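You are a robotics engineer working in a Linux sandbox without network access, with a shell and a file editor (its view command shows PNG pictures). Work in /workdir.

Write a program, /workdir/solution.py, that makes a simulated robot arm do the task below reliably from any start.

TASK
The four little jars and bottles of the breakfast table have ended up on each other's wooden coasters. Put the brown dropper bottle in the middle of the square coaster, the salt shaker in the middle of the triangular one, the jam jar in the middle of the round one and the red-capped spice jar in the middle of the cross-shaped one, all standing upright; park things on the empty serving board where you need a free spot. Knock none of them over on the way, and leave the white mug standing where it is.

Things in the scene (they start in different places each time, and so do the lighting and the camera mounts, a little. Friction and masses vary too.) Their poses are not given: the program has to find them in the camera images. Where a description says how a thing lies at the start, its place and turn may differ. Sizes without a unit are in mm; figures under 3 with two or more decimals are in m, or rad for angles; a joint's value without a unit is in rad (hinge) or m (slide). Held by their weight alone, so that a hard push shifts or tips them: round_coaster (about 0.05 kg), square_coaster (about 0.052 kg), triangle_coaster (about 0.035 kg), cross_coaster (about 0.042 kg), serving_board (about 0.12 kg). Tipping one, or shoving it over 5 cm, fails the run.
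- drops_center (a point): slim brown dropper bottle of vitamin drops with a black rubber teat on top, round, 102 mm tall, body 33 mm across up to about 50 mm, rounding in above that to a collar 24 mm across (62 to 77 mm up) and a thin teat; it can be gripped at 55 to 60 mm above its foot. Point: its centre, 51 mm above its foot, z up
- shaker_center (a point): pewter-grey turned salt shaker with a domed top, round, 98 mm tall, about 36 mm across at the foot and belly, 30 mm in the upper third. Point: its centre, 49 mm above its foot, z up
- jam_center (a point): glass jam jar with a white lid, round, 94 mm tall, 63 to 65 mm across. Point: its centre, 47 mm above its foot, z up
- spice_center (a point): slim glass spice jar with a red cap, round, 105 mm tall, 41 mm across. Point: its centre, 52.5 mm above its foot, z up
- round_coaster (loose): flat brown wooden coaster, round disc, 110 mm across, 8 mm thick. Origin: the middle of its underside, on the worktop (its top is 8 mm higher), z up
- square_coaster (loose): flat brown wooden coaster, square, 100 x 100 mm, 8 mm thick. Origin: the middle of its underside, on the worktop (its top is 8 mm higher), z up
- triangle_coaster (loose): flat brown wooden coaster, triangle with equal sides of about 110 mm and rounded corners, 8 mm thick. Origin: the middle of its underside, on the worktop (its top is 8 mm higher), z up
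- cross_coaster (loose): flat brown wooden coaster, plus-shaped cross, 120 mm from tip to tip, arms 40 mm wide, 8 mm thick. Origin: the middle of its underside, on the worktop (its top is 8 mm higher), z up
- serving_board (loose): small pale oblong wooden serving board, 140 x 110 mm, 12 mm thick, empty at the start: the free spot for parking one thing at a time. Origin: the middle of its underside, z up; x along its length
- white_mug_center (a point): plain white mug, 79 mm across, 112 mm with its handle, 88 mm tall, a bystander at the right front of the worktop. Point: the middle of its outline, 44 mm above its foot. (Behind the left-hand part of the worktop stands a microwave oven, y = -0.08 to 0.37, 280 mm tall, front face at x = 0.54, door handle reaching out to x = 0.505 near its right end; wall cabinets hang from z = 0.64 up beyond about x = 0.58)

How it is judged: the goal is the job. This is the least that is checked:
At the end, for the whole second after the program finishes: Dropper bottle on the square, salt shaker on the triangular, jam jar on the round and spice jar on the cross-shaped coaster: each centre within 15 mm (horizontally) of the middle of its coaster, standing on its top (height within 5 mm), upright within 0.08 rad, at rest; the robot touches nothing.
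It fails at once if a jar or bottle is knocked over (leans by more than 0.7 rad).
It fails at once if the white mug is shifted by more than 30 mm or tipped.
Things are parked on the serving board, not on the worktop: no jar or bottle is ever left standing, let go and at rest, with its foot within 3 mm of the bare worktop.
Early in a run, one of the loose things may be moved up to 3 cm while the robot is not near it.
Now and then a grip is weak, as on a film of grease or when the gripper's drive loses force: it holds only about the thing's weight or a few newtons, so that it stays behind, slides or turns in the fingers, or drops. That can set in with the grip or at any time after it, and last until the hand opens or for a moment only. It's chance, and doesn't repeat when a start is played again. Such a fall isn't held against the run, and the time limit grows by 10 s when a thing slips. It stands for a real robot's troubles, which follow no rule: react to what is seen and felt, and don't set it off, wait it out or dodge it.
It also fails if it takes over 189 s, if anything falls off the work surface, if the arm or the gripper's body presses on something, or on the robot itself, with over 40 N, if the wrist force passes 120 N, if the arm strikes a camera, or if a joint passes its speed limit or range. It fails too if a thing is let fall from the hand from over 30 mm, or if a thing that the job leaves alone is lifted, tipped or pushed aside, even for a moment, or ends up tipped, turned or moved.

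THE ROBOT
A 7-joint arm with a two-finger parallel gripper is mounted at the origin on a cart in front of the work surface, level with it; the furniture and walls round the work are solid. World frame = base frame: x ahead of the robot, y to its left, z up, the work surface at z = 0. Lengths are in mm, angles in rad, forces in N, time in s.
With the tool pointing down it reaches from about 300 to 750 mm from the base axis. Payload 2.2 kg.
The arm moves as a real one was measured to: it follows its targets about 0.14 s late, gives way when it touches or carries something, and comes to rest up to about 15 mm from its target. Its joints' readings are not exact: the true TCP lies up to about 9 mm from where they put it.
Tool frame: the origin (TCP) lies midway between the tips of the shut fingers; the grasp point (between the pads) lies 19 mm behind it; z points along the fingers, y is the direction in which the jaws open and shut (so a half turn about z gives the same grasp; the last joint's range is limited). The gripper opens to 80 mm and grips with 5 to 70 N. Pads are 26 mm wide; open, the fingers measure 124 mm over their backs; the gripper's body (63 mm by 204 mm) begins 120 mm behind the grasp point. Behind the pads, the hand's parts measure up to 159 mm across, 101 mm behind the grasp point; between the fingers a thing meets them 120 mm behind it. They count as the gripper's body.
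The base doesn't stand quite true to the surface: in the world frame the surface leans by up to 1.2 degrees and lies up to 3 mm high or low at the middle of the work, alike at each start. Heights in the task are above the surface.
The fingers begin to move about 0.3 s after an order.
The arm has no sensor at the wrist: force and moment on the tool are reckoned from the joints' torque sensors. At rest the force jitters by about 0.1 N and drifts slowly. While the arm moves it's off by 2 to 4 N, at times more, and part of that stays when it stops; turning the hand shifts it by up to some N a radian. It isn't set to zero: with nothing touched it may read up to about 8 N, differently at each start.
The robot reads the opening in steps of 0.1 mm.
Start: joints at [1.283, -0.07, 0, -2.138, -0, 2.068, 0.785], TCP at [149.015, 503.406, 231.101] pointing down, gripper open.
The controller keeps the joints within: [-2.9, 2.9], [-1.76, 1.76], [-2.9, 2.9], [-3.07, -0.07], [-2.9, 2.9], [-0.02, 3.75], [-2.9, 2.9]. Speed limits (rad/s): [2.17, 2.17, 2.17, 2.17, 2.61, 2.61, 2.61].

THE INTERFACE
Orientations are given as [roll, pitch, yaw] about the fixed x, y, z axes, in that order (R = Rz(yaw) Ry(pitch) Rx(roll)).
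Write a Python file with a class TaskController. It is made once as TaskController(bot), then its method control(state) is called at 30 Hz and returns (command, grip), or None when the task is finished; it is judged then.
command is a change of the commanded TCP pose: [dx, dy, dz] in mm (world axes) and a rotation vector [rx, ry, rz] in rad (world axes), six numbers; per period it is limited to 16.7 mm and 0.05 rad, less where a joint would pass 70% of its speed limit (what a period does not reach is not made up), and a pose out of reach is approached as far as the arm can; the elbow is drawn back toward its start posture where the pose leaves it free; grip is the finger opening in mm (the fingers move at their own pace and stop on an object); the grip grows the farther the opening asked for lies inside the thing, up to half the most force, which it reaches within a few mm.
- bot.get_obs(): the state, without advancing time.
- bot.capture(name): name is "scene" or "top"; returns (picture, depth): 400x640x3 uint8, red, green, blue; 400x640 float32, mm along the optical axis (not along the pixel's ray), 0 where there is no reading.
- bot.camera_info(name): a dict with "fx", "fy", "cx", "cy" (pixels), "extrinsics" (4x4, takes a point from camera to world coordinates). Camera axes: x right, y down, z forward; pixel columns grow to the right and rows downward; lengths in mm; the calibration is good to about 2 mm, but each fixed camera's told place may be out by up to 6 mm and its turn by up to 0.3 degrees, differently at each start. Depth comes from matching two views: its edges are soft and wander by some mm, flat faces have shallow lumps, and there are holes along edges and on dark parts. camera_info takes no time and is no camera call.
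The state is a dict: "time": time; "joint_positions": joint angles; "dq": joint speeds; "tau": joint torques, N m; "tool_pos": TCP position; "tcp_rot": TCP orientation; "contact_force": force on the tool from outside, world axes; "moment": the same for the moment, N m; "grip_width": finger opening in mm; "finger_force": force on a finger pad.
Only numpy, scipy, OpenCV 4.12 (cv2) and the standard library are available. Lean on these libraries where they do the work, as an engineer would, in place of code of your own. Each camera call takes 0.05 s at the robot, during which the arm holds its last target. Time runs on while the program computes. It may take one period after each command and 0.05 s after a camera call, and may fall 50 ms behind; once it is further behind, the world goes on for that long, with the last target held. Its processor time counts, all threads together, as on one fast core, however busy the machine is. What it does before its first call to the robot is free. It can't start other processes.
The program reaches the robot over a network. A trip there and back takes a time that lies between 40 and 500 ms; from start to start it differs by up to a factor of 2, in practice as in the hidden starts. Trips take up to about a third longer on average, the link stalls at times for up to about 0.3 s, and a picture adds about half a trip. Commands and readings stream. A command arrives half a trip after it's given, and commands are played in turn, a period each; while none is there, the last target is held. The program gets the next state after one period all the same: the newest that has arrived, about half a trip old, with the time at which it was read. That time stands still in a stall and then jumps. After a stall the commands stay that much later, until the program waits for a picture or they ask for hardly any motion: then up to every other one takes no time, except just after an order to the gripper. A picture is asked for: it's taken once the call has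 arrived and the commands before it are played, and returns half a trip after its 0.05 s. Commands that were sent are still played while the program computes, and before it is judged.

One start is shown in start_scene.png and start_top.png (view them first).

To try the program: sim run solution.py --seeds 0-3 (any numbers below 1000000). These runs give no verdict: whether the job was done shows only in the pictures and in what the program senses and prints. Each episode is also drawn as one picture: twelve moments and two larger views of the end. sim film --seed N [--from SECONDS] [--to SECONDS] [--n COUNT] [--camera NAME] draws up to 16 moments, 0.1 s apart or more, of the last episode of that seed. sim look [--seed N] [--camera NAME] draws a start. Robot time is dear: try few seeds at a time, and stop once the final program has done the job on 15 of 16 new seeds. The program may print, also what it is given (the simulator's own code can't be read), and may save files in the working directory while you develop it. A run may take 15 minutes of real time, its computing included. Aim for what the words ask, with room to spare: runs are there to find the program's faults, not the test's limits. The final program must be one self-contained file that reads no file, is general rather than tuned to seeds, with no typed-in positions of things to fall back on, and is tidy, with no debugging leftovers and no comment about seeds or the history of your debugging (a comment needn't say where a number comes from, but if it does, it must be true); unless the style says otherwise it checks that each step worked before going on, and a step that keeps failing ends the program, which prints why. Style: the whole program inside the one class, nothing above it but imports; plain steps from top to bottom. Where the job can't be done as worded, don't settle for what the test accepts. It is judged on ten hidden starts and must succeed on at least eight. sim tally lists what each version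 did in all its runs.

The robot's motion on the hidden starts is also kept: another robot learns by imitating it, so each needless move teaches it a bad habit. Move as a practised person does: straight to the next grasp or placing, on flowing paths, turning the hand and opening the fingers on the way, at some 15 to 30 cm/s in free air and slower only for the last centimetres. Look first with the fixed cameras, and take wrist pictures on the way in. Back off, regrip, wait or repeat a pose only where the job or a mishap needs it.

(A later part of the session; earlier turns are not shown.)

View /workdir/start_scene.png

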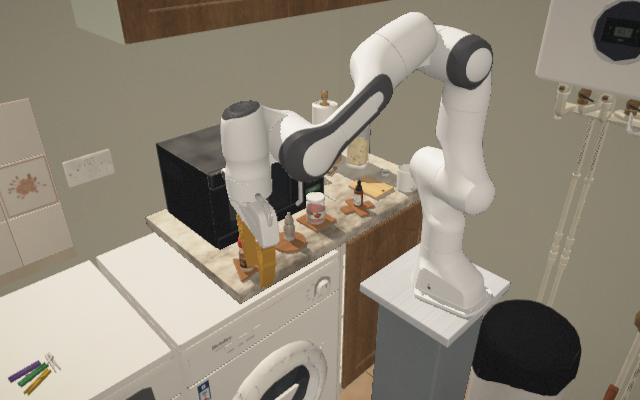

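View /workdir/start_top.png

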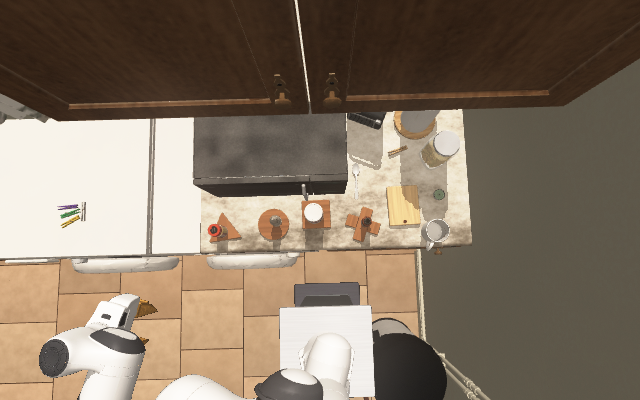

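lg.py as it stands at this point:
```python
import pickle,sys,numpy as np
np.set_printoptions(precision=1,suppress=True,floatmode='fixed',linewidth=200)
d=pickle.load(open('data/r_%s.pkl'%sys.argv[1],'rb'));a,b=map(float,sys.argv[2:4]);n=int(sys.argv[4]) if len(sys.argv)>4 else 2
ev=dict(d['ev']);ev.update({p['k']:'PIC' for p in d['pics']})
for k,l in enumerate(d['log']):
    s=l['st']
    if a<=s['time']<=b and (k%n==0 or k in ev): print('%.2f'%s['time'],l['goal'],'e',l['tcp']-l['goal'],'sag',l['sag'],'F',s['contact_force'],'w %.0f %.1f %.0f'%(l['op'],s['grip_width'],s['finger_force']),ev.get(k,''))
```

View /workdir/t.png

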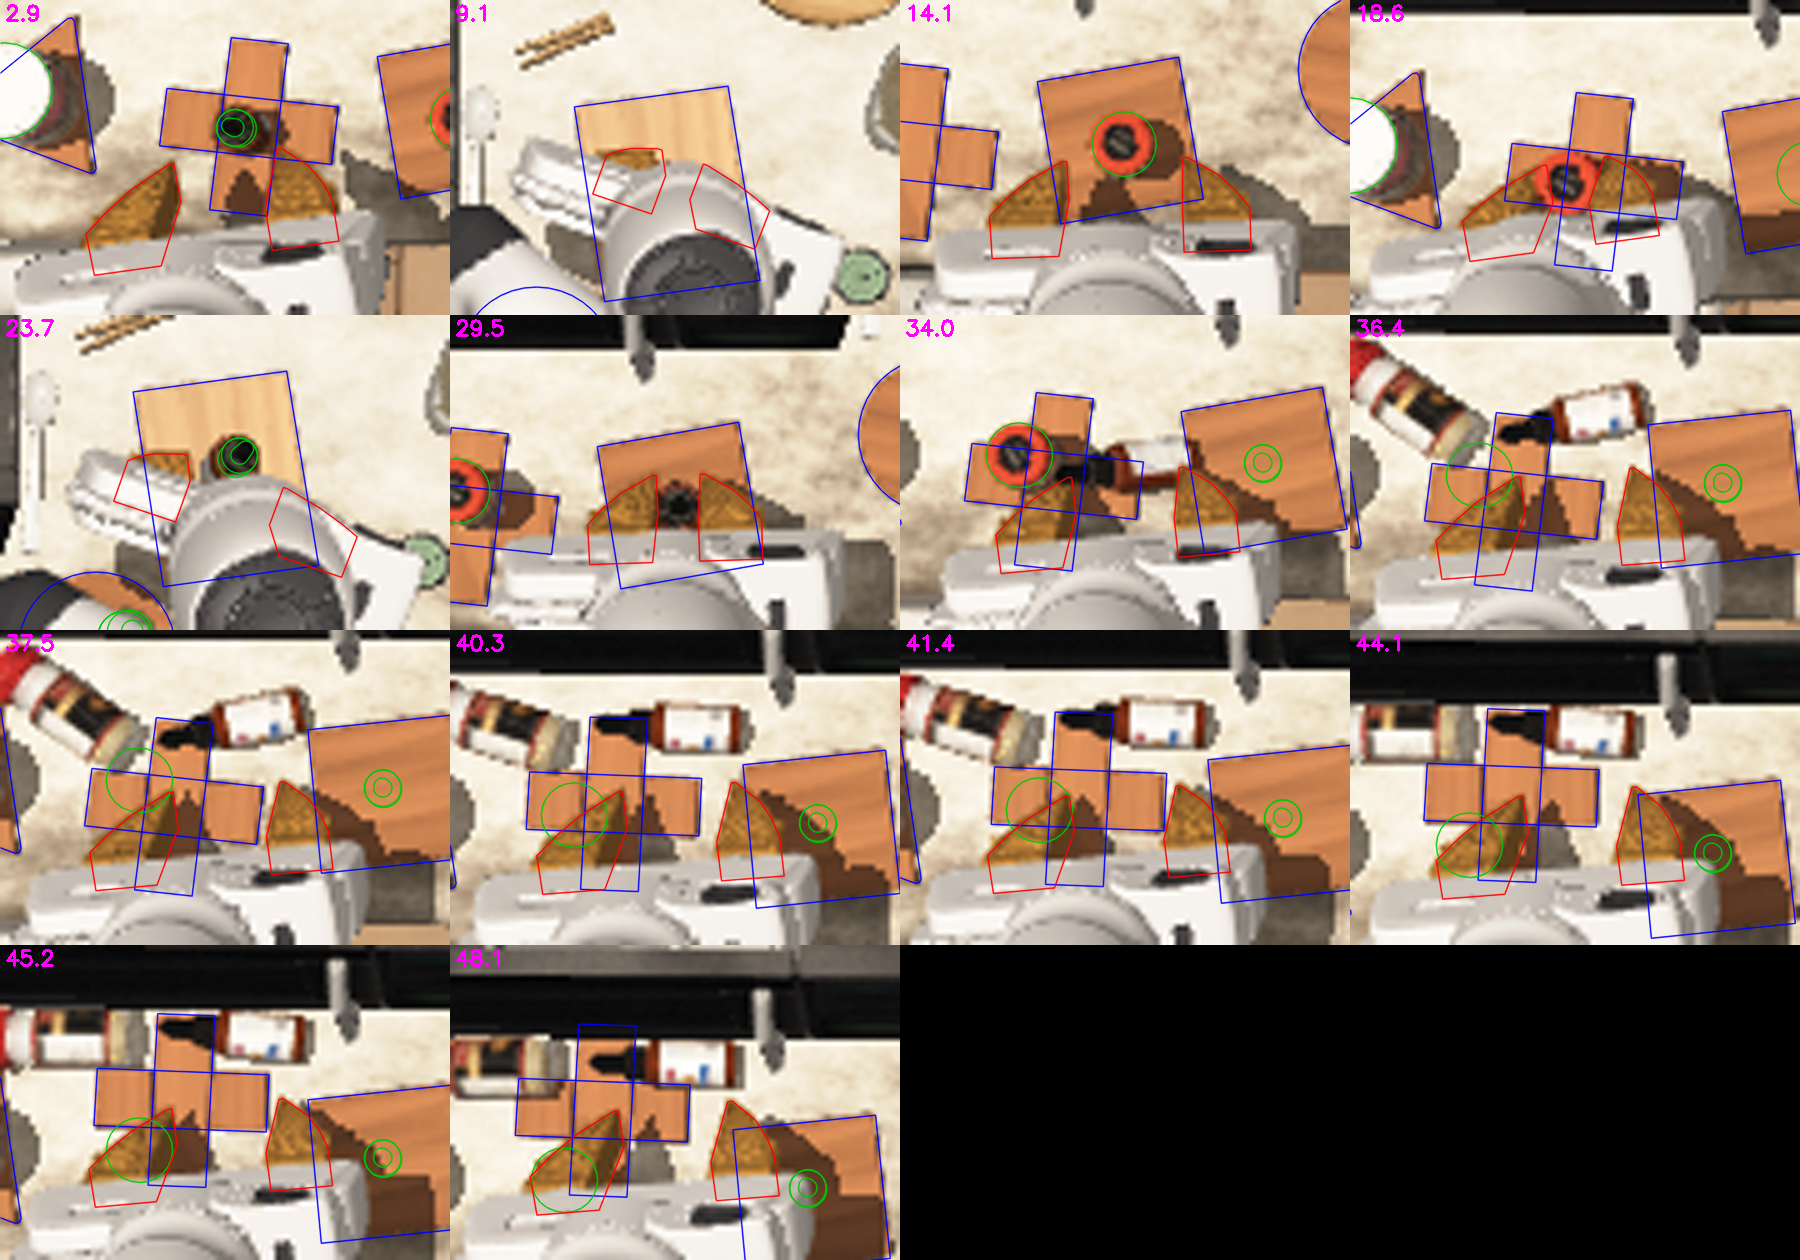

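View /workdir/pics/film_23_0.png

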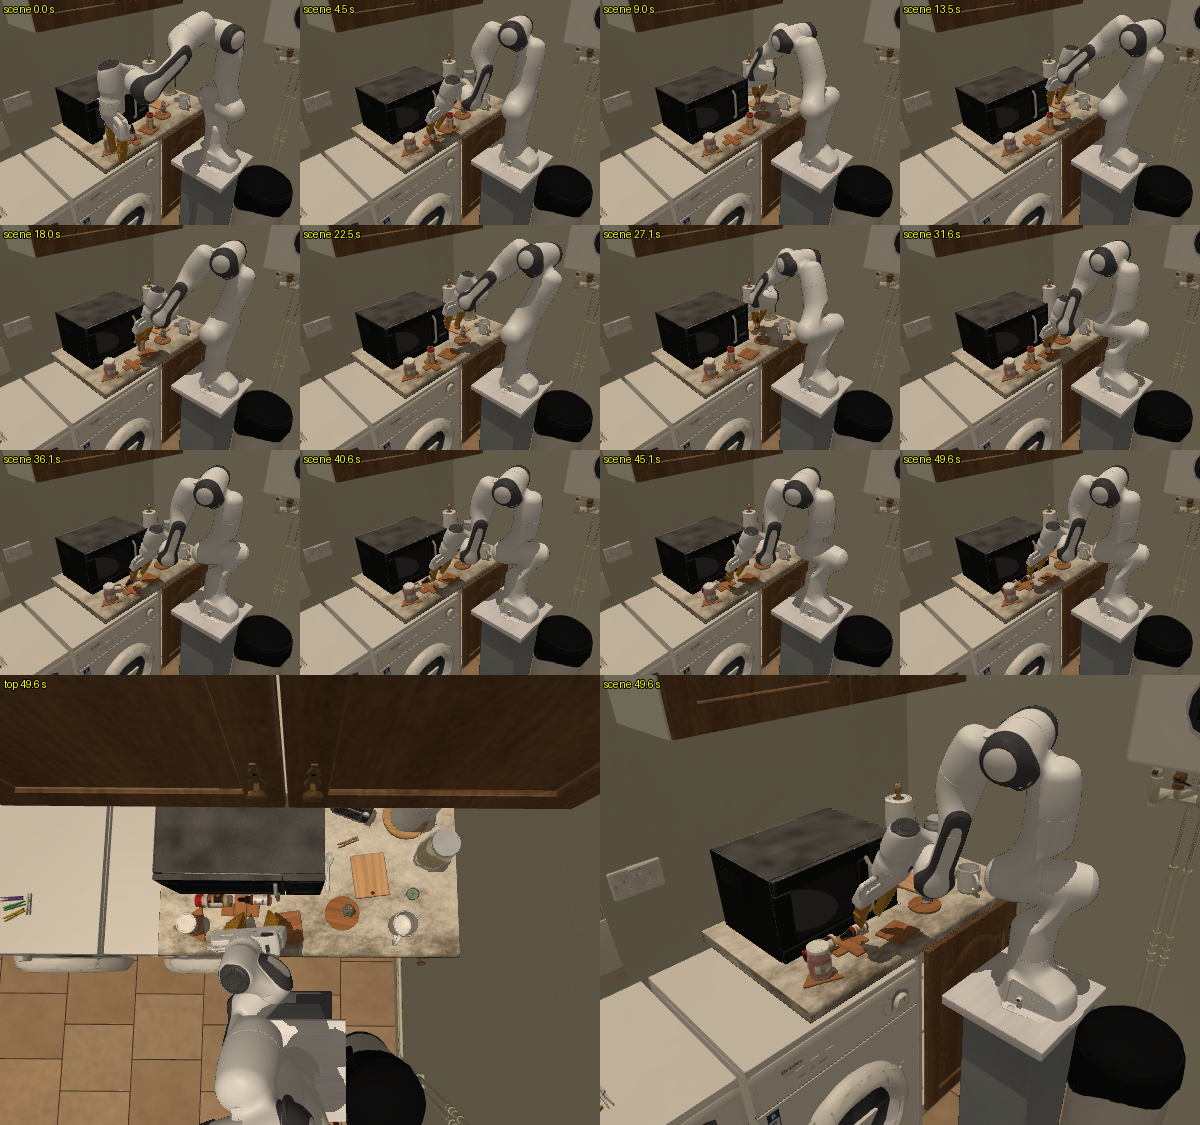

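```bash
cd /workdir; python3 lg.py 37305 26.5 35 3; python3 - <<'E'
import pickle,numpy as np
from scipy.spatial.transform import Rotation as R
np.set_printoptions(precision=2,suppress=True,floatmode='fixed',linewidth=200)
d=pickle.load(open('data/r_37305.pkl','rb'))
for l in d['log'][:900:6]:
    s=l['st'];print('%.1f'%s['time'],s['joint_positions'],s['dq'],np.degrees((R.from_euler('xyz',s['tcp_rot'])*R.from_rotvec(l['turn']).inv()).as_rotvec()))
E
```

```text
26.57 [ 616.9 -239.2   49.6] e [ 1.8 -0.1  1.1] sag [ -2.2   5.1 -12.7] F [  6.0 -10.3   2.7] w 17 29.3 35 
26.67 [ 616.9 -239.2   53.2] e [ 1.9 -0.1 -2.4] sag [ -1.9   5.0 -12.4] F [  5.7 -10.4   2.4] w 17 29.3 35 
26.77 [ 616.8 -239.2   63.6] e [  2.1  -0.1 -12.8] sag [ -1.6   5.0 -12.2] F [  6.1 -10.7   2.4] w 17 29.3 35 
26.88 [ 615.0 -238.7   81.0] e [  4.0  -0.6 -30.2] sag [ -1.3   5.1 -12.1] F [  5.9 -11.0   2.3] w 17 29.3 35 
26.92 [ 611.0 -236.4  104.9] e [  7.9  -3.0 -54.2] sag [ -1.1   5.1 -12.0] F [  5.9 -10.8   2.2] w 17 29.3 35 
26.92 [ 603.8 -230.1  131.0] e [ 15.1  -9.3 -80.3] sag [ -1.0   4.6 -10.8] F [  5.9 -10.8   2.2] w 17 29.3 35 
27.18 [ 593.6 -219.4  152.8] e [ 27.4 -21.4 -98.1] sag [-0.8  3.9 -9.3] F [ 7.8 -8.0  0.0] w 17 29.3 35 
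27.27 [ 581.1 -205.1  167.0] e [  40.6  -36.2 -109.2] sag [-0.7  3.4 -8.0] F [ 8.6 -8.8 -1.5] w 17 29.3 35 
27.38 [ 566.7 -187.5  174.9] e [  55.0  -53.5 -112.3] sag [-0.6  2.9 -6.8] F [ 8.9 -9.8 -1.6] w 17 29.3 35 
27.48 [ 550.9 -166.4  176.7] e [  70.6  -73.6 -101.0] sag [-0.5  2.5 -5.9] F [ 6.7 -8.4 -1.3] w 17 29.3 35 
27.57 [ 535.9 -142.7  176.7] e [ 85.3 -95.2 -77.9] sag [-0.5  2.1 -5.0] F [ 7.2 -8.6 -0.5] w 17 29.3 35 
27.68 [ 521.0 -119.0  176.7] e [  97.0 -114.2  -50.5] sag [-0.4  1.8 -4.3] F [ 8.6 -9.9  0.0] w 17 29.3 35 
27.77 [506.0 -95.4 176.7] e [ 103.4 -127.5  -27.5] sag [-0.3  1.6 -3.7] F [ 7.7 -9.8  1.4] w 17 29.3 35 
27.88 [491.0 -71.7 176.7] e [ 105.3 -135.3  -13.5] sag [-0.3  1.3 -3.2] F [ 7.6 -9.3  1.9] w 17 29.3 35 
27.98 [476.2 -48.1 176.7] e [ 103.7 -138.1   -9.2] sag [-0.2  1.2 -2.7] F [ 6.9 -9.8  1.1] w 17 29.3 35 
28.07 [463.9 -26.1 175.8] e [  97.9 -135.3  -10.3] sag [-0.2  1.0 -2.3] F [ 6.2 -8.7  0.3] w 17 29.3 35 
28.18 [454.8  -5.9 169.4] e [  90.4 -129.5   -7.1] sag [-0.2  0.8 -2.0] F [ 6.6 -8.6 -1.4] w 17 29.3 35 
28.27 [448.3  10.2 156.1] e [  80.8 -120.0    3.6] sag [-0.2  0.7 -1.7] F [ 7.2 -8.5  0.4] w 17 29.3 35 
28.38 [444.8  21.9 135.1] e [  68.7 -107.0   23.2] sag [-0.1  0.6 -1.5] F [ 9.0 -6.3 -1.3] w 17 29.3 35 
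28.42 [444.2  28.0 111.2] e [  62.7 -103.0   46.8] sag [-0.1  0.5 -1.3] F [ 7.1 -7.5 -0.5] w 17 29.3 35 
28.42 [445.0  30.1  92.9] e [  61.9 -105.1   65.1] sag [-0.1  0.5 -1.1] F [ 7.1 -7.5 -0.5] w 17 29.3 35 
28.68 [446.0  30.5  81.5] e [ 24.7 -47.5  74.2] sag [-0.1  0.4 -0.9] F [ 7.1 -5.4 -0.0] w 17 29.3 35 
28.77 [446.3  30.6  77.3] e [ 14.4 -29.5  71.5] sag [-0.1  0.3 -0.8] F [ 6.9 -4.3 -0.1] w 17 29.3 35 
28.88 [446.4  30.6  76.7] e [  6.2 -17.9  61.7] sag [-0.1  0.3 -0.7] F [ 7.0 -6.0  1.8] w 17 29.3 35 
28.91 [448.9  29.9  76.5] e [ -6.4  -0.4 -15.7] sag [-1.4  0.2 -3.9] F [ 7.7 -5.6  1.6] w 17 29.3 35 PIC
29.56 [448.4  30.0  74.9] e [ -5.0  -0.7 -13.8] sag [-3.4  0.0 -9.0] F [ 6.4 -5.7  0.3] w 17 29.3 35 
29.66 [446.8  30.5  70.1] e [-2.0 -0.6 -8.1] sag [ -4.6   0.0 -13.4] F [ 8.0 -6.5 -1.1] w 17 29.3 35 
29.76 [446.4  30.6  68.7] e [-0.8 -0.4 -6.1] sag [ -4.7   0.3 -15.6] F [ 7.5 -5.8 -1.0] w 17 29.3 35 
29.82 [446.4  30.6  67.2] e [ 0.6 -0.3 -3.7] sag [ -4.4   0.4 -16.1] F [ 7.3 -4.8 -0.2] w 17 29.3 35 desc
29.86 [446.4  30.6  65.7] e [ 1.6 -0.4 -1.5] sag [ -4.0   0.4 -16.3] F [ 7.2 -5.7  0.2] w 17 29.3 35 
29.96 [446.4  30.6  61.2] e [ 3.8 -0.5  4.5] sag [ -2.9   0.3 -16.7] F [ 6.6 -5.4  0.8] w 17 29.3 35 
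30.06 [446.4  30.6  56.7] e [ 4.5 -1.0  9.5] sag [ -1.9   0.1 -17.1] F [ 7.8 -6.7  0.1] w 17 29.3 35 
30.15 [446.4  30.6  53.1] e [ 4.6 -1.4 13.2] sag [ -1.4  -0.4 -17.4] F [ 8.0 -6.3  0.7] w 17 29.3 35 
30.15 [446.4  30.6  51.1] e [ 4.6 -1.4 15.2] sag [ -1.0  -0.8 -17.4] F [ 8.0 -6.3  0.7] w 17 29.3 35 
30.36 [446.4  30.6  49.1] e [ 3.9  1.1 16.5] sag [ -0.8  -0.5 -17.5] F [ 8.9 -6.1 -0.8] w 17 29.3 35 
30.46 [446.4  30.6  47.1] e [ 3.1  1.4 17.0] sag [ -0.6   0.7 -16.8] F [ 9.3 -6.6  0.1] w 17 29.3 35 
30.56 [446.4  30.6  45.1] e [ 2.6  1.4 17.8] sag [ -0.2   1.1 -15.1] F [ 8.4 -7.0  0.6] w 17 29.3 35 
30.66 [446.4  30.6  43.1] e [ 2.4  1.6 18.0] sag [  0.3   1.3 -12.9] F [ 7.7 -6.1  1.0] w 17 29.3 35 
30.76 [446.4  30.6  41.1] e [ 2.1  1.6 17.8] sag [  0.8   1.2 -10.5] F [ 7.0 -5.6  2.2] w 17 29.3 35 
30.86 [446.4  30.6  39.1] e [ 1.8  1.0 17.6] sag [ 0.9  1.0 -9.9] F [ 8.2 -6.2  1.6] w 17 29.3 35 
30.96 [446.4  30.6  37.1] e [ 1.4  0.5 17.0] sag [ 0.9  1.0 -9.9] F [ 6.7 -6.4  0.7] w 17 29.3 35 
31.06 [446.4  30.6  35.1] e [ 0.8 -0.1 15.9] sag [ 0.8  1.1 -9.8] F [ 7.9 -6.5  0.2] w 17 29.3 35 
31.12 [446.4  30.6  34.7] e [ 0.4 -0.9 14.2] sag [ 0.7  0.9 -9.7] F [ 8.3 -5.7  0.9] w 65 29.3 35 open
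31.16 [446.4  30.6  34.7] e [ 0.3 -1.4 13.2] sag [ 0.6  0.7 -9.7] F [ 8.2 -5.7  1.1] w 65 29.3 35 
31.25 [446.4  30.6  34.7] e [ 0.5 -2.3 11.3] sag [ 0.7 -0.1 -8.8] F [ 8.4 -5.4  5.0] w 65 29.3 35 
31.36 [446.4  30.6  34.7] e [ 3.0 -2.3 11.1] sag [ 1.9 -0.6 -6.7] F [ 5.2 -6.5  9.8] w 65 29.3 35 
31.46 [446.4  30.6  34.7] e [ 5.5 -2.0 11.0] sag [ 3.8 -0.8 -4.6] F [ 3.3 -6.3 13.8] w 65 29.3 35 
31.56 [446.4  30.6  34.7] e [ 8.0 -1.8 10.9] sag [ 5.9 -0.8 -2.6] F [ 2.5 -5.8 15.4] w 65 29.3 35 
31.65 [446.4  30.6  34.7] e [ 9.5 -1.7 10.9] sag [ 7.8 -0.8 -0.8] F [ 2.8 -7.2 17.3] w 65 29.3 35 
31.76 [446.4  30.6  34.7] e [11.5 -0.9 10.7] sag [ 9.6 -0.8  0.2] F [ 2.6 -7.8 19.0] w 65 29.3 35 
31.86 [446.4  30.6  34.7] e [10.2 -0.7  7.9] sag [11.0 -0.9  0.7] F [ 9.4 -7.1  1.5] w 65 34.7 0 
31.93 [446.4  30.6  35.0] e [ 6.3 -0.6  3.8] sag [11.1 -1.1  0.6] F [ 8.7 -5.3  0.9] w 65 40.9 0 move
31.96 [446.4  30.6  35.6] e [ 4.5 -0.6  1.5] sag [11.1 -1.1  0.6] F [ 7.9 -5.8  0.7] w 65 44.1 0 
32.06 [446.4  30.6  41.2] e [-0.0 -0.6 -8.4] sag [11.1 -1.2  0.1] F [ 7.3 -5.6  1.4] w 65 54.1 0 
32.16 [446.4  30.6  54.1] e [ -2.7  -1.2 -23.6] sag [10.0 -1.6 -1.5] F [ 7.5 -6.6  1.4] w 65 62.9 0 
32.26 [446.4  30.6  73.9] e [ -4.1  -2.0 -44.5] sag [ 8.6 -2.1 -2.9] F [ 7.5 -6.0  1.2] w 65 64.7 0 
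32.36 [446.4  30.6  99.3] e [ -5.2  -1.9 -70.5] sag [ 7.4 -2.3 -3.6] F [ 7.0 -4.3  1.7] w 65 64.9 0 
32.46 [446.3  31.1 121.3] e [ -5.0  -5.1 -91.6] sag [ 6.3 -2.0 -3.1] F [ 7.2 -5.8 -0.7] w 65 65.0 0 
32.55 [445.0  36.8 137.5] e [  -2.6  -12.9 -105.5] sag [ 5.4 -1.7 -2.6] F [ 8.1 -7.1  0.1] w 73 65.0 0 
32.66 [442.2  49.6 149.7] e [   1.4  -25.0 -114.5] sag [ 4.7 -1.4 -2.3] F [ 8.2 -8.4  1.6] w 73 65.0 0 
32.76 [437.5  70.8 157.4] e [   5.9  -43.9 -119.9] sag [ 4.0 -1.2 -1.9] F [ 6.8 -6.4  3.2] w 73 65.0 0 
32.86 [431.6  97.7 159.9] e [  10.9  -68.9 -120.6] sag [ 3.4 -1.1 -1.7] F [ 5.4 -5.9  1.3] w 73 65.0 0 
32.95 [425.6 124.7 158.9] e [  15.5  -94.8 -118.2] sag [ 2.9 -0.9 -1.4] F [ 6.5 -7.1  1.1] w 73 65.0 0 
33.05 [420.6 147.3 154.8] e [  18.7 -116.4 -112.9] sag [ 2.5 -0.8 -1.2] F [ 7.3 -5.8  2.0] w 73 65.0 0 
33.16 [417.4 161.7 147.4] e [  20.2 -127.7 -104.4] sag [ 2.2 -0.7 -1.0] F [ 8.8 -6.8  1.1] w 73 65.0 0 
33.26 [416.2 167.0 138.9] e [  19.6 -119.4  -95.1] sag [ 1.9 -0.6 -0.9] F [ 8.5 -8.5  0.8] w 73 70.2 0 
33.36 [416.0 167.8 135.3] e [ 16.3 -93.7 -91.1] sag [ 1.6 -0.5 -0.8] F [10.0 -6.6  2.8] w 73 72.6 0 
33.46 [416.0 167.9 135.0] e [ 11.3 -66.5 -90.2] sag [ 1.4 -0.4 -0.7] F [ 7.1 -4.6 -0.6] w 73 72.9 0 
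33.49 [416.1 169.0 134.8] e [  5.9 -46.2 -98.1] sag [ 2.6 -3.9 -4.1] F [ 7.0 -5.6  0.1] w 73 73.0 0 PIC
34.04 [416.6 170.2 133.8] e [  5.4 -48.3 -97.5] sag [ 4.7 -9.0 -9.1] F [ 7.4 -6.0  0.7] w 73 73.0 0 
34.14 [418.3 174.8 130.0] e [  3.5 -52.5 -93.9] sag [  6.5 -13.4 -13.5] F [ 7.2 -5.4  1.2] w 73 73.0 0 
34.24 [420.3 179.8 125.7] e [  1.5 -57.4 -89.6] sag [  7.4 -15.6 -15.7] F [ 7.1 -5.3  0.8] w 73 73.0 0 
34.34 [421.4 182.7 123.3] e [  1.5 -60.0 -85.3] sag [  8.2 -16.8 -16.8] F [ 9.3 -7.3  0.2] w 73 73.0 0 
34.44 [421.6 183.1 123.0] e [  0.3 -54.0 -83.7] sag [  8.5 -17.4 -17.4] F [ 6.5 -6.5  1.6] w 73 73.0 0 
34.47 [422.5 183.2 120.9] e [ -1.2 -51.7 -81.6] sag [  8.3 -17.5 -17.5] F [ 7.7 -5.8  1.9] w 73 73.0 0 desc
34.54 [424.3 183.4 116.6] e [ -4.7 -44.2 -77.7] sag [  7.8 -17.7 -17.7] F [ 6.6 -5.4  1.0] w 73 73.0 0 
34.64 [427.0 183.7 110.1] e [ -8.8 -35.4 -71.8] sag [  3.8 -17.8 -17.8] F [ 7.2 -4.2  3.9] w 73 73.0 1 
34.74 [429.7 184.1 103.7] e [-10.6 -32.5 -65.1] sag [ -1.7 -17.9 -17.9] F [ 6.7 -5.8  4.7] w 73 73.0 1 
34.83 [432.4 184.4  97.2] e [-11.6 -31.9 -59.5] sag [ -8.0 -18.0 -18.0] F [ 3.9 -7.5  9.7] w 73 73.0 4 
34.91 [433.3 184.5  37.5] e [ -7.9 -32.1   0.0] sag [-11.5 -18.0 -18.0] F [ 3.7 -8.7 14.8] w 73 73.0 7 open
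34.93 [433.2 184.5  37.8] e [ -5.4 -32.4  -0.1] sag [-10.9 -17.1 -17.1] F [ 4.8 -8.0 14.2] w 73 73.0 7 
0.0 [ 1.28 -0.07 -0.00 -2.14 -0.00  2.07  0.79] [-0.00 -0.00 -0.00 -0.00  0.00  0.00  0.00] [-0.79  0.40 -0.00]
0.6 [ 1.28 -0.07 -0.00 -2.14  0.00  2.07  0.79] [-0.00  0.00 -0.00  0.00 -0.00  0.00 -0.00] [-1.29  1.00  2.17]
0.8 [ 1.28 -0.07 -0.00 -2.14  0.00  2.07  0.79] [-0.00  0.00 -0.04 -0.02  0.00  0.00  0.00] [-2.83  2.84  8.56]
1.1 [ 1.28 -0.08 -0.02 -2.17 -0.00  2.09  0.81] [-0.10 -0.13 -0.10 -0.32 -0.09  0.26  0.26] [-4.59  5.21 14.81]
1.2 [ 1.24 -0.14 -0.04 -2.27 -0.04  2.16  0.88] [-0.29 -0.45 -0.13 -0.68 -0.25  0.41  0.45] [-5.48  5.94 16.71]
1.4 [ 1.17 -0.24 -0.07 -2.41 -0.09  2.25  0.98] [-0.39 -0.53 -0.10 -0.72 -0.29  0.41  0.48] [-5.62  6.10 16.82]
1.6 [ 1.09 -0.34 -0.08 -2.55 -0.15  2.33  1.07] [-0.47 -0.44 -0.06 -0.63 -0.31  0.41  0.47] [-5.51  6.18 16.84]
1.9 [ 0.98 -0.41 -0.09 -2.66 -0.22  2.41  1.16] [-0.56 -0.30 -0.05 -0.51 -0.31  0.43  0.43] [-5.37  6.26 16.90]
2.0 [ 0.86 -0.46 -0.10 -2.75 -0.28  2.50  1.25] [-0.63 -0.17 -0.05 -0.40 -0.32  0.47  0.40] [-5.12  6.18 16.60]
2.2 [ 0.73 -0.48 -0.11 -2.82 -0.35  2.60  1.33] [-0.69 -0.01 -0.04 -0.29 -0.37  0.55  0.42] [-3.96  4.81 12.27]
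2.5 [ 0.59 -0.48 -0.11 -2.88 -0.42  2.71  1.41] [-0.61  0.05 -0.00 -0.25 -0.39  0.56  0.37] [-1.99  2.09  4.87]
3.0 [ 0.49 -0.41 -0.09 -2.92 -0.49  2.84  1.49] [-0.00  0.00  0.01 -0.00  0.00  0.00  0.01] [-0.80  1.17  0.58]
3.2 [ 0.49 -0.41 -0.09 -2.92 -0.49  2.84  1.49] [-0.01  0.01 -0.00  0.00 -0.02  0.03  0.01] [-0.74  1.10  0.60]
3.4 [ 0.48 -0.40 -0.09 -2.92 -0.51  2.86  1.50] [-0.14  0.17  0.05  0.00 -0.13  0.20  0.07] [-0.59  0.65  0.63]
3.6 [ 0.45 -0.36 -0.08 -2.92 -0.53  2.90  1.51] [-0.14  0.18  0.08  0.02 -0.16  0.18  0.12] [-0.63  0.80  0.59]
3.8 [ 0.41 -0.32 -0.05 -2.91 -0.58  2.94  1.55] [-0.26  0.28  0.18  0.07 -0.29  0.23  0.25] [-0.74  0.49  0.56]
4.0 [ 0.35 -0.25 -0.01 -2.89 -0.65  2.98  1.61] [-0.33  0.34  0.23  0.14 -0.44  0.21  0.36] [-0.99  0.34  0.51]
4.2 [ 0.27 -0.18  0.04 -2.86 -0.77  3.02  1.71] [-0.40  0.34  0.27  0.18 -0.71  0.17  0.60] [-1.34  0.23  0.50]
4.4 [ 0.20 -0.12  0.09 -2.82 -0.93  3.05  1.85] [-0.30  0.33  0.16  0.22 -0.89  0.09  0.76] [-1.61  0.16  0.44]
4.6 [ 0.16 -0.05  0.10 -2.77 -1.11  3.06  2.00] [-0.09  0.33 -0.00  0.26 -0.86  0.02  0.77] [-1.74  0.10  0.35]
4.8 [ 0.16  0.00  0.10 -2.72 -1.21  3.06  2.10] [-0.00  0.20 -0.00  0.14 -0.14  0.01  0.15] [-1.64  0.38  0.17]
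5.0 [ 0.16  0.03  0.10 -2.71 -1.22  3.07  2.11] [-0.00  0.02 -0.01  0.02 -0.03  0.01  0.01] [-1.51  0.66  0.23]
5.2 [ 0.16  0.03  0.09 -2.71 -1.23  3.07  2.11] [ 0.00 -0.00 -0.04 -0.00 -0.05  0.02  0.01] [-1.46  0.60  0.22]
5.4 [ 0.16  0.03  0.09 -2.71 -1.24  3.07  2.12] [-0.00  0.00 -0.02 -0.00 -0.03  0.01  0.01] [-1.42  0.55  0.17]
5.6 [ 0.16  0.03  0.08 -2.71 -1.24  3.07  2.12] [ 0.04 -0.00 -0.03 -0.00 -0.03  0.01  0.05] [-1.38  0.51  0.16]
5.8 [ 0.17  0.03  0.08 -2.71 -1.25  3.07  2.13] [ 0.04 -0.00 -0.04  0.00 -0.01 -0.00  0.02] [-1.33  0.49  0.13]
6.0 [ 0.18  0.03  0.07 -2.71 -1.25  3.07  2.13] [ 0.03 -0.00 -0.04 -0.00 -0.01  0.00  0.01] [-1.33  0.47  0.18]
6.2 [ 0.18  0.03  0.06 -2.71 -1.23  3.07  2.12] [ 0.06 -0.00 -0.00 -0.01  0.59 -0.00 -0.41] [-1.13  0.59  0.45]
6.4 [ 0.22  0.00  0.06 -2.73 -0.95  3.07  1.89] [ 0.35 -0.34 -0.05 -0.20  1.77 -0.17 -1.47] [-0.21  1.68  1.23]
6.6 [ 0.34 -0.12  0.01 -2.77 -0.64  2.97  1.63] [ 0.75 -0.98 -0.48 -0.22  1.23 -0.84 -1.05] [-1.40  1.90  2.58]
6.8 [ 0.44 -0.35 -0.09 -2.82 -0.50  2.79  1.49] [ 0.16 -1.05 -0.39 -0.26  0.25 -0.69 -0.45] [-2.36  1.04  3.17]
7.0 [ 0.44 -0.51 -0.16 -2.87 -0.48  2.71  1.41] [-0.07 -0.52 -0.41 -0.26  0.00 -0.16 -0.32] [-1.89  0.52  4.34]
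7.2 [ 0.40 -0.55 -0.24 -2.90 -0.48  2.70  1.34] [-0.27  0.00 -0.39  0.00  0.00  0.03 -0.40] [-0.91  1.02  5.14]
7.4 [ 0.34 -0.54 -0.33 -2.89 -0.48  2.72  1.25] [-0.29  0.12 -0.43  0.15  0.00  0.10 -0.45] [-0.09  0.94  5.30]
7.6 [ 0.30 -0.49 -0.41 -2.84 -0.48  2.74  1.17] [-0.18  0.33 -0.40  0.32  0.08  0.12 -0.42] [-0.05  0.40  5.48]
7.8 [ 0.27 -0.41 -0.48 -2.76 -0.43  2.77  1.07] [-0.08  0.46 -0.35  0.42  0.41  0.11 -0.56] [0.14 0.32 5.28]
8.0 [ 0.26 -0.32 -0.55 -2.68 -0.33  2.78  0.95] [ 0.00  0.52 -0.34  0.48  0.62  0.07 -0.65] [0.45 0.35 5.00]
8.2 [ 0.26 -0.21 -0.60 -2.58 -0.19  2.79  0.82] [ 0.00  0.54 -0.17  0.48  0.86  0.03 -0.67] [0.61 0.32 4.62]
8.4 [ 0.26 -0.07 -0.62 -2.47  0.06  2.80  0.65] [-0.07  0.87  0.05  0.63  1.38  0.12 -0.96] [ 1.49 -0.35  3.17]
8.6 [ 0.20  0.12 -0.55 -2.34  0.30  2.84  0.49] [-0.53  0.99  0.62  0.55  0.87  0.28 -0.50] [ 0.56 -0.53  1.61]
9.1 [ 0.02  0.38 -0.35 -2.21  0.41  2.94  0.44] [-0.06 -0.00  0.04  0.04 -0.00  0.00  0.00] [-1.11  1.61  0.03]
9.3 [ 0.02  0.38 -0.35 -2.21  0.41  2.94  0.44] [ 0.00 -0.00 -0.00  0.01  0.00 -0.00  0.00] [-1.18  1.28 -0.07]
9.5 [ 0.01  0.38 -0.35 -2.20  0.41  2.94  0.44] [-0.06 -0.00  0.06  0.04 -0.02  0.00  0.00] [-1.29  0.82 -0.07]
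9.7 [-0.00  0.38 -0.33 -2.20  0.40  2.94  0.44] [-0.09  0.00  0.06  0.01 -0.07 -0.00  0.00] [-1.42  0.72  0.26]
9.9 [-0.03  0.38 -0.31 -2.19  0.39  2.94  0.44] [-0.17 -0.00  0.16 -0.00 -0.04 -0.00 -0.00] [-1.23  0.84  0.53]
10.1 [-0.07  0.38 -0.27 -2.20  0.38  2.94  0.44] [-0.15 -0.00  0.15 -0.01 -0.06  0.02  0.03] [-0.74  0.93  0.71]
10.3 [-0.09  0.38 -0.25 -2.20  0.37  2.94  0.45] [-0.12  0.02  0.12 -0.02 -0.07  0.05  0.04] [-0.63  0.93  0.76]
10.5 [-0.12  0.39 -0.22 -2.20  0.36  2.96  0.46] [-0.14  0.05  0.13 -0.00 -0.05  0.07  0.02] [-0.63  0.93  0.77]
10.7 [-0.14  0.40 -0.20 -2.20  0.35  2.97  0.46] [-0.13  0.03  0.14  0.01 -0.05  0.17  0.03] [-0.68  0.92  0.75]
10.9 [-0.17  0.40 -0.18 -2.20  0.33  2.99  0.47] [-0.10 -0.00  0.09 -0.00 -0.07  0.03  0.04] [-0.79  0.47  0.78]
11.1 [-0.18  0.40 -0.17 -2.20  0.31  2.99  0.49] [-0.01 -0.00  0.00  0.00 -0.13 -0.00  0.12] [-0.95  0.45  0.75]
11.3 [-0.18  0.40 -0.17 -2.20  0.29  2.99  0.50] [-0.04  0.00  0.03  0.00 -0.08  0.00  0.06] [-1.07  0.54  0.68]
11.5 [-0.19  0.40 -0.16 -2.20  0.28  2.99  0.51] [-0.06 -0.00  0.05 -0.00 -0.08 -0.00  0.05] [-1.09  0.63  0.66]
11.7 [-0.20  0.40 -0.15 -2.20  0.26  2.99  0.52] [-0.05 -0.00  0.05 -0.00 -0.07 -0.00  0.06] [-1.05  0.73  0.64]
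11.9 [-0.21  0.40 -0.14 -2.20  0.24  2.99  0.54] [-0.00 -0.04  0.00 -0.00 -0.14 -0.00  0.13] [-1.17  0.73  0.50]
12.1 [-0.21  0.36 -0.15 -2.20  0.20  2.96  0.58] [-0.00 -0.37 -0.06 -0.00 -0.33 -0.37  0.25] [-1.32  0.27 -0.80]
12.3 [-0.21  0.26 -0.16 -2.20  0.13  2.86  0.62] [-0.00 -0.53 -0.05  0.00 -0.25 -0.51  0.13] [-1.21 -0.20 -3.51]
12.5 [-0.20  0.16 -0.16 -2.23  0.09  2.79  0.64] [ 0.05 -0.55  0.00 -0.36 -0.22 -0.20  0.07] [-1.30 -0.70 -5.64]
12.7 [-0.19  0.04 -0.15 -2.35  0.05  2.77  0.65] [ 0.06 -0.63  0.15 -0.72 -0.17 -0.00  0.06] [-1.29 -0.55 -6.45]
12.9 [-0.18 -0.09 -0.11 -2.49  0.02  2.77  0.67] [ 0.08 -0.62  0.22 -0.72 -0.10  0.00  0.10] [-0.89  0.22 -6.45]
13.1 [-0.16 -0.21 -0.06 -2.63  0.01  2.77  0.69] [ 0.12 -0.61  0.23 -0.64 -0.01  0.00  0.09] [-0.70  0.49 -6.35]
13.3 [-0.13 -0.33 -0.02 -2.75  0.01  2.77  0.71] [ 0.21 -0.63  0.23 -0.57 -0.00 -0.12  0.15] [-0.74  0.52 -5.21]
13.5 [-0.07 -0.46  0.03 -2.85  0.01  2.74  0.75] [ 0.31 -0.54  0.27 -0.47 -0.00 -0.07  0.27] [-1.08  0.96 -2.32]
13.7 [-0.02 -0.52  0.08 -2.94  0.01  2.75  0.80] [ 0.18 -0.06  0.17 -0.33  0.02  0.29  0.18] [-1.50  1.07  0.16]
14.3 [-0.01 -0.50  0.10 -2.99  0.01  2.83  0.82] [ 0.00 -0.00  0.00  0.00 -0.00 -0.00 -0.00] [-1.60  0.83  0.92]
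14.5 [-0.01 -0.50  0.10 -2.99  0.01  2.84  0.82] [ 0.00  0.02  0.00 -0.00  0.00  0.06 -0.00] [-1.59  0.67  0.93]
14.7 [-0.01 -0.48  0.10 -2.99  0.01  2.86  0.82] [-0.00  0.11  0.01  0.00  0.00  0.10  0.01] [-1.53  0.37  1.00]
14.9 [-0.01 -0.45  0.10 -2.99  0.01  2.89  0.82] [0.00 0.20 0.02 0.00 0.00 0.23 0.02] [-1.41  0.25  1.04]
15.1 [-0.01 -0.40  0.10 -2.99  0.01  2.94  0.82] [-0.01  0.32  0.02 -0.00  0.00  0.31  0.02] [-1.16  0.07  1.11]
15.3 [-0.02 -0.34  0.11 -2.98  0.01  3.00  0.83] [-0.09  0.34  0.06  0.05 -0.00  0.29  0.00] [-0.96  0.16  1.04]
15.5 [-0.04 -0.26  0.13 -2.97  0.01  3.06  0.83] [-0.15  0.35  0.08  0.09 -0.11  0.25  0.05] [-0.90  0.23  0.80]
15.7 [-0.09 -0.20  0.16 -2.95 -0.03  3.11  0.85] [-0.32  0.34  0.24  0.10 -0.29  0.24  0.20] [-1.12  0.28  0.75]
15.9 [-0.14 -0.14  0.19 -2.93 -0.07  3.14  0.88] [-0.11  0.16  0.08  0.06 -0.07  0.06  0.04] [-1.11  0.66  0.61]
16.1 [-0.14 -0.13  0.20 -2.92 -0.08  3.14  0.88] [ 0.00  0.00  0.01  0.01 -0.02 -0.00  0.02] [-1.03  0.81  0.61]
16.3 [-0.14 -0.13  0.20 -2.92 -0.08  3.14  0.89] [-0.00 -0.00 -0.00  0.00 -0.02 -0.00  0.02] [-1.03  0.73  0.63]
16.5 [-0.14 -0.13  0.20 -2.92 -0.08  3.14  0.89] [-0.00 -0.00  0.00  0.00 -0.02  0.00  0.02] [-1.03  0.71  0.65]
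16.7 [-0.14 -0.13  0.20 -2.92 -0.09  3.14  0.89] [ 0.00  0.00  0.00  0.00 -0.01 -0.00  0.01] [-1.04  0.71  0.67]
16.9 [-0.14 -0.13  0.20 -2.92 -0.09  3.14  0.90] [-0.00 -0.00 -0.00  0.00 -0.00  0.00  0.01] [-1.05  0.70  0.67]
17.1 [-0.15 -0.13  0.20 -2.92 -0.09  3.14  0.90] [-0.00 -0.00  0.00  0.00 -0.01  0.00  0.01] [-1.06  0.70  0.68]
17.3 [-0.15 -0.13  0.20 -2.92 -0.09  3.14  0.90] [-0.00 -0.00 -0.03 -0.00 -0.00 -0.00  0.00] [-1.06  0.69  0.03]
17.5 [-0.12 -0.13  0.16 -2.92 -0.09  3.12  0.90] [ 0.31 -0.11 -0.31  0.09  0.09 -0.30 -0.05] [-0.90  1.05 -2.48]
17.7 [-0.06 -0.19  0.13 -2.89 -0.06  3.03  0.89] [ 0.30 -0.40  0.04  0.11  0.10 -0.48  0.00] [-1.12  1.56 -4.11]
17.9 [-0.00 -0.25  0.19 -2.88 -0.06  2.97  0.95] [ 0.20 -0.15  0.50  0.09 -0.00 -0.17  0.53] [-1.24  0.80 -3.22]
18.1 [ 0.02 -0.25  0.31 -2.86 -0.08  2.95  1.08] [ 0.00  0.06  0.62  0.11 -0.32  0.00  0.75] [-0.98  0.19 -1.27]
18.7 [-0.07 -0.14  0.45 -2.81 -0.30  3.00  1.33] [-0.01  0.03  0.00  0.03 -0.00  0.00  0.00] [-1.30  1.10  0.44]
18.9 [-0.07 -0.14  0.45 -2.80 -0.30  3.00  1.33] [-0.00  0.00  0.00  0.03 -0.00  0.00 -0.00] [-1.23  0.95  0.46]
19.1 [-0.07 -0.13  0.45 -2.79 -0.32  3.00  1.34] [ 0.00  0.05 -0.03  0.06 -0.16  0.00  0.12] [-1.21  0.45  0.66]
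19.3 [-0.07 -0.12  0.44 -2.78 -0.35  3.00  1.36] [-0.01  0.08 -0.05  0.03 -0.41  0.00  0.31] [-1.35  0.42  0.70]
19.5 [-0.08 -0.10  0.44 -2.78 -0.48  3.01  1.46] [-0.15  0.16 -0.00  0.02 -0.75  0.10  0.59] [-1.87  0.46  0.71]
19.7 [-0.10 -0.06  0.43 -2.77 -0.59  3.02  1.55] [-0.01  0.15 -0.09  0.06 -0.40  0.04  0.30] [-1.81  0.69  0.56]
19.9 [-0.10 -0.04  0.41 -2.76 -0.66  3.03  1.60] [-0.00  0.11 -0.10  0.07 -0.37  0.02  0.27] [-1.77  0.72  0.51]
20.1 [-0.10 -0.02  0.39 -2.74 -0.74  3.04  1.66] [ 0.03  0.06 -0.12  0.06 -0.34  0.05  0.26] [-1.62  0.38  0.41]
20.3 [-0.08 -0.01  0.37 -2.73 -0.79  3.04  1.70] [ 0.11  0.00 -0.11  0.01 -0.03 -0.00 -0.01] [-1.50 -0.10  0.29]
20.5 [-0.06 -0.01  0.35 -2.73 -0.79  3.04  1.70] [ 0.13  0.00 -0.10  0.00  0.00 -0.00  0.00] [-1.48 -0.11  0.45]
20.7 [-0.03 -0.01  0.32 -2.73 -0.79  3.04  1.71] [ 0.14  0.03 -0.11  0.00 -0.00 -0.00  0.03] [-1.39  0.04  0.48]
20.9 [-0.01 -0.01  0.30 -2.73 -0.79  3.04  1.71] [ 0.11  0.00 -0.11 -0.00 -0.00 -0.00 -0.00] [-1.33  0.22  0.53]
21.1 [ 0.01 -0.01  0.28 -2.73 -0.75  3.04  1.69] [ 0.19 -0.00 -0.07 -0.00  0.87 -0.00 -0.64] [-0.82  0.49 -0.09]
21.3 [ 0.09 -0.04  0.25 -2.73 -0.47  3.01  1.46] [ 0.61 -0.39 -0.33 -0.00  1.42 -0.44 -1.17] [-0.18  1.61  0.73]
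21.5 [ 0.21 -0.15  0.18 -2.74 -0.29  2.89  1.32] [ 0.43 -0.68 -0.26 -0.07  0.49 -0.58 -0.32] [-0.85  1.55  3.05]
21.7 [ 0.25 -0.28  0.13 -2.77 -0.23  2.80  1.27] [ 0.04 -0.60 -0.31 -0.24  0.13 -0.31 -0.27] [-1.24  1.02  4.72]
21.9 [ 0.25 -0.38  0.04 -2.82 -0.22  2.77  1.21] [-0.14 -0.28 -0.45 -0.22 -0.00 -0.00 -0.35] [-1.13  0.88  5.63]
22.1 [ 0.20 -0.40 -0.03 -2.84 -0.22  2.77  1.14] [-0.31  0.00 -0.38 -0.00 -0.00  0.04 -0.39] [-0.78  1.25  5.96]
22.3 [ 0.14 -0.39 -0.11 -2.83 -0.22  2.79  1.05] [-0.29  0.10 -0.37  0.10 -0.00  0.08 -0.38] [-0.40  0.87  5.79]
22.5 [ 0.09 -0.35 -0.19 -2.79 -0.22  2.80  0.98] [-0.21  0.31 -0.35  0.29  0.05  0.07 -0.34] [-0.47  0.49  5.95]
22.7 [ 0.05 -0.28 -0.25 -2.72 -0.19  2.81  0.90] [-0.14  0.42 -0.32  0.41  0.30  0.04 -0.45] [-0.39  0.44  5.62]
22.9 [ 0.03 -0.19 -0.31 -2.63 -0.11  2.82  0.81] [-0.12  0.45 -0.21  0.46  0.40  0.00 -0.43] [-0.25  0.50  5.41]
23.1 [ 0.00 -0.09 -0.33 -2.53 -0.02  2.82  0.73] [-0.15  0.59 -0.05  0.61  0.54 -0.00 -0.39] [-0.14  0.09  3.66]
23.3 [-0.03  0.04 -0.33 -2.40  0.07  2.82  0.67] [-0.15  0.63  0.07  0.55  0.29  0.00 -0.14] [-0.50  0.05  1.18]
23.9 [-0.07  0.17 -0.29 -2.31  0.10  2.83  0.67] [-0.01 -0.00 -0.00  0.01 -0.00  0.00 -0.00] [-1.19  1.14  0.36]
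24.1 [-0.08  0.17 -0.28 -2.30  0.10  2.83  0.67] [-0.08  0.00  0.07  0.07  0.00 -0.00  0.00] [-1.31  0.67  0.23]
24.3 [-0.10  0.17 -0.27 -2.29  0.10  2.83  0.67] [-0.10  0.00  0.10  0.03 -0.00 -0.01  0.00] [-1.26  0.30  0.09]
24.5 [-0.12  0.17 -0.25 -2.28  0.10  2.83  0.67] [-0.12  0.09  0.12  0.03  0.00 -0.00  0.00] [-1.08  0.47  0.05]
24.7 [-0.15  0.20 -0.22 -2.28  0.11  2.84  0.67] [-0.12  0.20  0.14  0.04  0.06  0.14 -0.03] [-0.92  0.88 -0.09]
24.9 [-0.17  0.25 -0.19 -2.26  0.12  2.87  0.66] [-0.12  0.23  0.12  0.12  0.04  0.10 -0.03] [-0.94  1.05 -0.12]
25.1 [-0.19  0.29 -0.17 -2.24  0.13  2.89  0.65] [-0.11  0.21  0.11  0.13  0.02  0.08 -0.02] [-0.99  1.11 -0.13]
25.3 [-0.21  0.33 -0.15 -2.21  0.13  2.90  0.65] [-0.10  0.20  0.10  0.11  0.01  0.09 -0.01] [-1.04  1.13 -0.14]
25.5 [-0.23  0.37 -0.13 -2.19  0.13  2.92  0.65] [-0.08  0.19  0.08  0.10  0.00  0.09 -0.00] [-1.06  1.17 -0.13]
25.7 [-0.24  0.40 -0.12 -2.18  0.13  2.93  0.65] [-0.04  0.06  0.04  0.05  0.00  0.01  0.00] [-1.02  1.23 -0.13]
25.9 [-0.25  0.40 -0.11 -2.17  0.13  2.93  0.65] [-0.03  0.00  0.03  0.01  0.00 -0.00 -0.00] [-0.92  1.09 -0.15]
26.1 [-0.26  0.40 -0.11 -2.17  0.13  2.93  0.65] [-0.03  0.00  0.03  0.00  0.00 -0.00 -0.00] [-0.81  1.00 -0.18]
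26.3 [-0.26  0.40 -0.10 -2.17  0.13  2.93  0.65] [-0.03  0.00  0.03 -0.00 -0.00  0.00 -0.00] [-0.68  0.97 -0.21]
26.5 [-0.27  0.40 -0.09 -2.17  0.13  2.93  0.65] [-0.03 -0.00  0.03  0.00 -0.00  0.01 -0.00] [-0.57  0.91 -0.27]
26.7 [-0.27  0.40 -0.09 -2.17  0.13  2.93  0.65] [-0.03 -0.00  0.02 -0.00 -0.02  0.00  0.00] [-0.50  0.85 -0.29]
26.9 [-0.28  0.40 -0.08 -2.17  0.12  2.93  0.65] [-0.03 -0.00  0.02  0.00 -0.02  0.00  0.00] [-0.53  0.83 -0.26]
26.9 [-0.28  0.40 -0.08 -2.17  0.12  2.93  0.65] [-0.02  0.00  0.02  0.00 -0.03  0.00 -0.00] [-0.55  0.83 -1.11]
27.3 [-0.28  0.39 -0.08 -2.17  0.11  2.93  0.65] [-0.00 -0.05 -0.00 -0.00 -0.02 -0.04 -0.00] [-0.98  0.39 -2.83]
27.5 [-0.29  0.35 -0.08 -2.17  0.10  2.89  0.65] [-0.00 -0.40 -0.00  0.00 -0.11 -0.42  0.02] [-0.97  0.58 -5.28]
27.7 [-0.29  0.24 -0.08 -2.18  0.07  2.79  0.65] [ 0.00 -0.70  0.05 -0.22 -0.11 -0.44 -0.00] [-0.93  0.38 -7.57]
27.9 [-0.29  0.10 -0.05 -2.27  0.06  2.74  0.65] [ 0.02 -0.68  0.16 -0.63 -0.04 -0.05  0.00] [-0.71  0.06 -9.04]
28.1 [-0.27 -0.03 -0.02 -2.41  0.05  2.74  0.65] [ 0.15 -0.55  0.18 -0.73 -0.00  0.08  0.00] [-0.37  0.92 -9.19]
28.3 [-0.23 -0.13  0.02 -2.55  0.05  2.76  0.66] [ 0.22 -0.53  0.19 -0.64  0.00  0.08  0.08] [-0.37  1.58 -7.81]
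28.4 [-0.20 -0.21  0.05 -2.63  0.05  2.77  0.68] [ 0.25 -0.54  0.19 -0.57  0.00  0.01  0.12] [-0.54  1.85 -6.35]
28.7 [-0.13 -0.33  0.10 -2.77  0.05  2.78  0.72] [ 0.26 -0.32  0.21 -0.45  0.00  0.19  0.22] [-1.06  1.78 -2.26]
28.9 [-0.09 -0.35  0.14 -2.85  0.05  2.85  0.76] [ 0.09  0.05  0.15 -0.35  0.00  0.47  0.12] [-1.36  1.19 -0.21]
29.7 [-0.18 -0.12  0.25 -2.90 -0.03  3.15  0.85] [-0.00 -0.00  0.01  0.02 -0.00  0.00  0.01] [-0.94  1.07  0.61]
29.9 [-0.18 -0.12  0.25 -2.90 -0.03  3.15  0.85] [ 0.00  0.00 -0.01  0.05  0.00 -0.01  0.00] [-0.91  0.78  0.61]
30.1 [-0.18 -0.12  0.25 -2.89 -0.03  3.14  0.85] [ 0.02 -0.00 -0.03  0.01  0.00 -0.01  0.00] [-0.88  0.56  0.49]
30.1 [-0.18 -0.12  0.25 -2.89 -0.03  3.14  0.85] [ 0.00 -0.00 -0.00  0.00 -0.03 -0.00  0.01] [-0.88  0.56  0.46]
30.5 [-0.20 -0.11  0.27 -2.89 -0.07  3.14  0.89] [-0.08  0.03  0.07  0.00 -0.06  0.00  0.04] [-1.05  0.81  0.64]
30.7 [-0.24 -0.10  0.30 -2.89 -0.11  3.15  0.92] [-0.33  0.07  0.29 -0.00 -0.24  0.07  0.20] [-1.22  0.86  0.68]
30.9 [-0.32 -0.09  0.37 -2.89 -0.16  3.17  0.96] [-0.48  0.08  0.40 -0.00 -0.28  0.09  0.19] [-1.34  0.88  0.67]
31.1 [-0.51 -0.07  0.54 -2.89 -0.22  3.19  1.01] [-1.33  0.08  1.26  0.00 -0.22  0.11  0.18] [-1.58  0.86  0.68]
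31.2 [-0.78 -0.06  0.81 -2.89 -0.23  3.21  1.01] [-1.48 -0.00  1.48 -0.00  0.01  0.20  0.00] [-1.79  0.82  0.56]
31.5 [-1.08 -0.06  1.12 -2.89 -0.18  3.25  0.99] [-1.39  0.00  1.52  0.00  0.44  0.17 -0.28] [-1.62 -0.23 -0.13]
31.6 [-1.29 -0.06  1.35 -2.89 -0.12  3.27  0.96] [-0.76 -0.00  0.81  0.02  0.16  0.07 -0.09] [-1.61 -0.98 -0.21]
31.9 [-1.51 -0.06  1.57 -2.89 -0.10  3.28  0.94] [-1.22 -0.00  1.24 -0.03 -0.00 -0.07  0.00] [-1.59 -1.01 -0.20]
32.1 [-1.71 -0.06  1.77 -2.90 -0.12  3.28  0.95] [-0.80 -0.00  0.73 -0.03 -0.23 -0.00  0.09] [-1.76  0.39  0.26]
32.3 [-1.80 -0.06  1.84 -2.90 -0.16  3.28  0.97] [-0.09  0.00  0.02 -0.03 -0.17  0.04  0.11] [-1.73  0.74  0.47]
32.5 [-1.75 -0.06  1.79 -2.91 -0.18  3.29  0.98] [ 0.82  0.00 -0.89 -0.01  0.00  0.00 -0.00] [-1.73  0.68  0.15]
32.7 [-1.50 -0.06  1.53 -2.91 -0.20  3.28  0.99] [ 1.42  0.00 -1.48 -0.00 -0.37 -0.04  0.25] [-1.89  0.24 -0.47]
```

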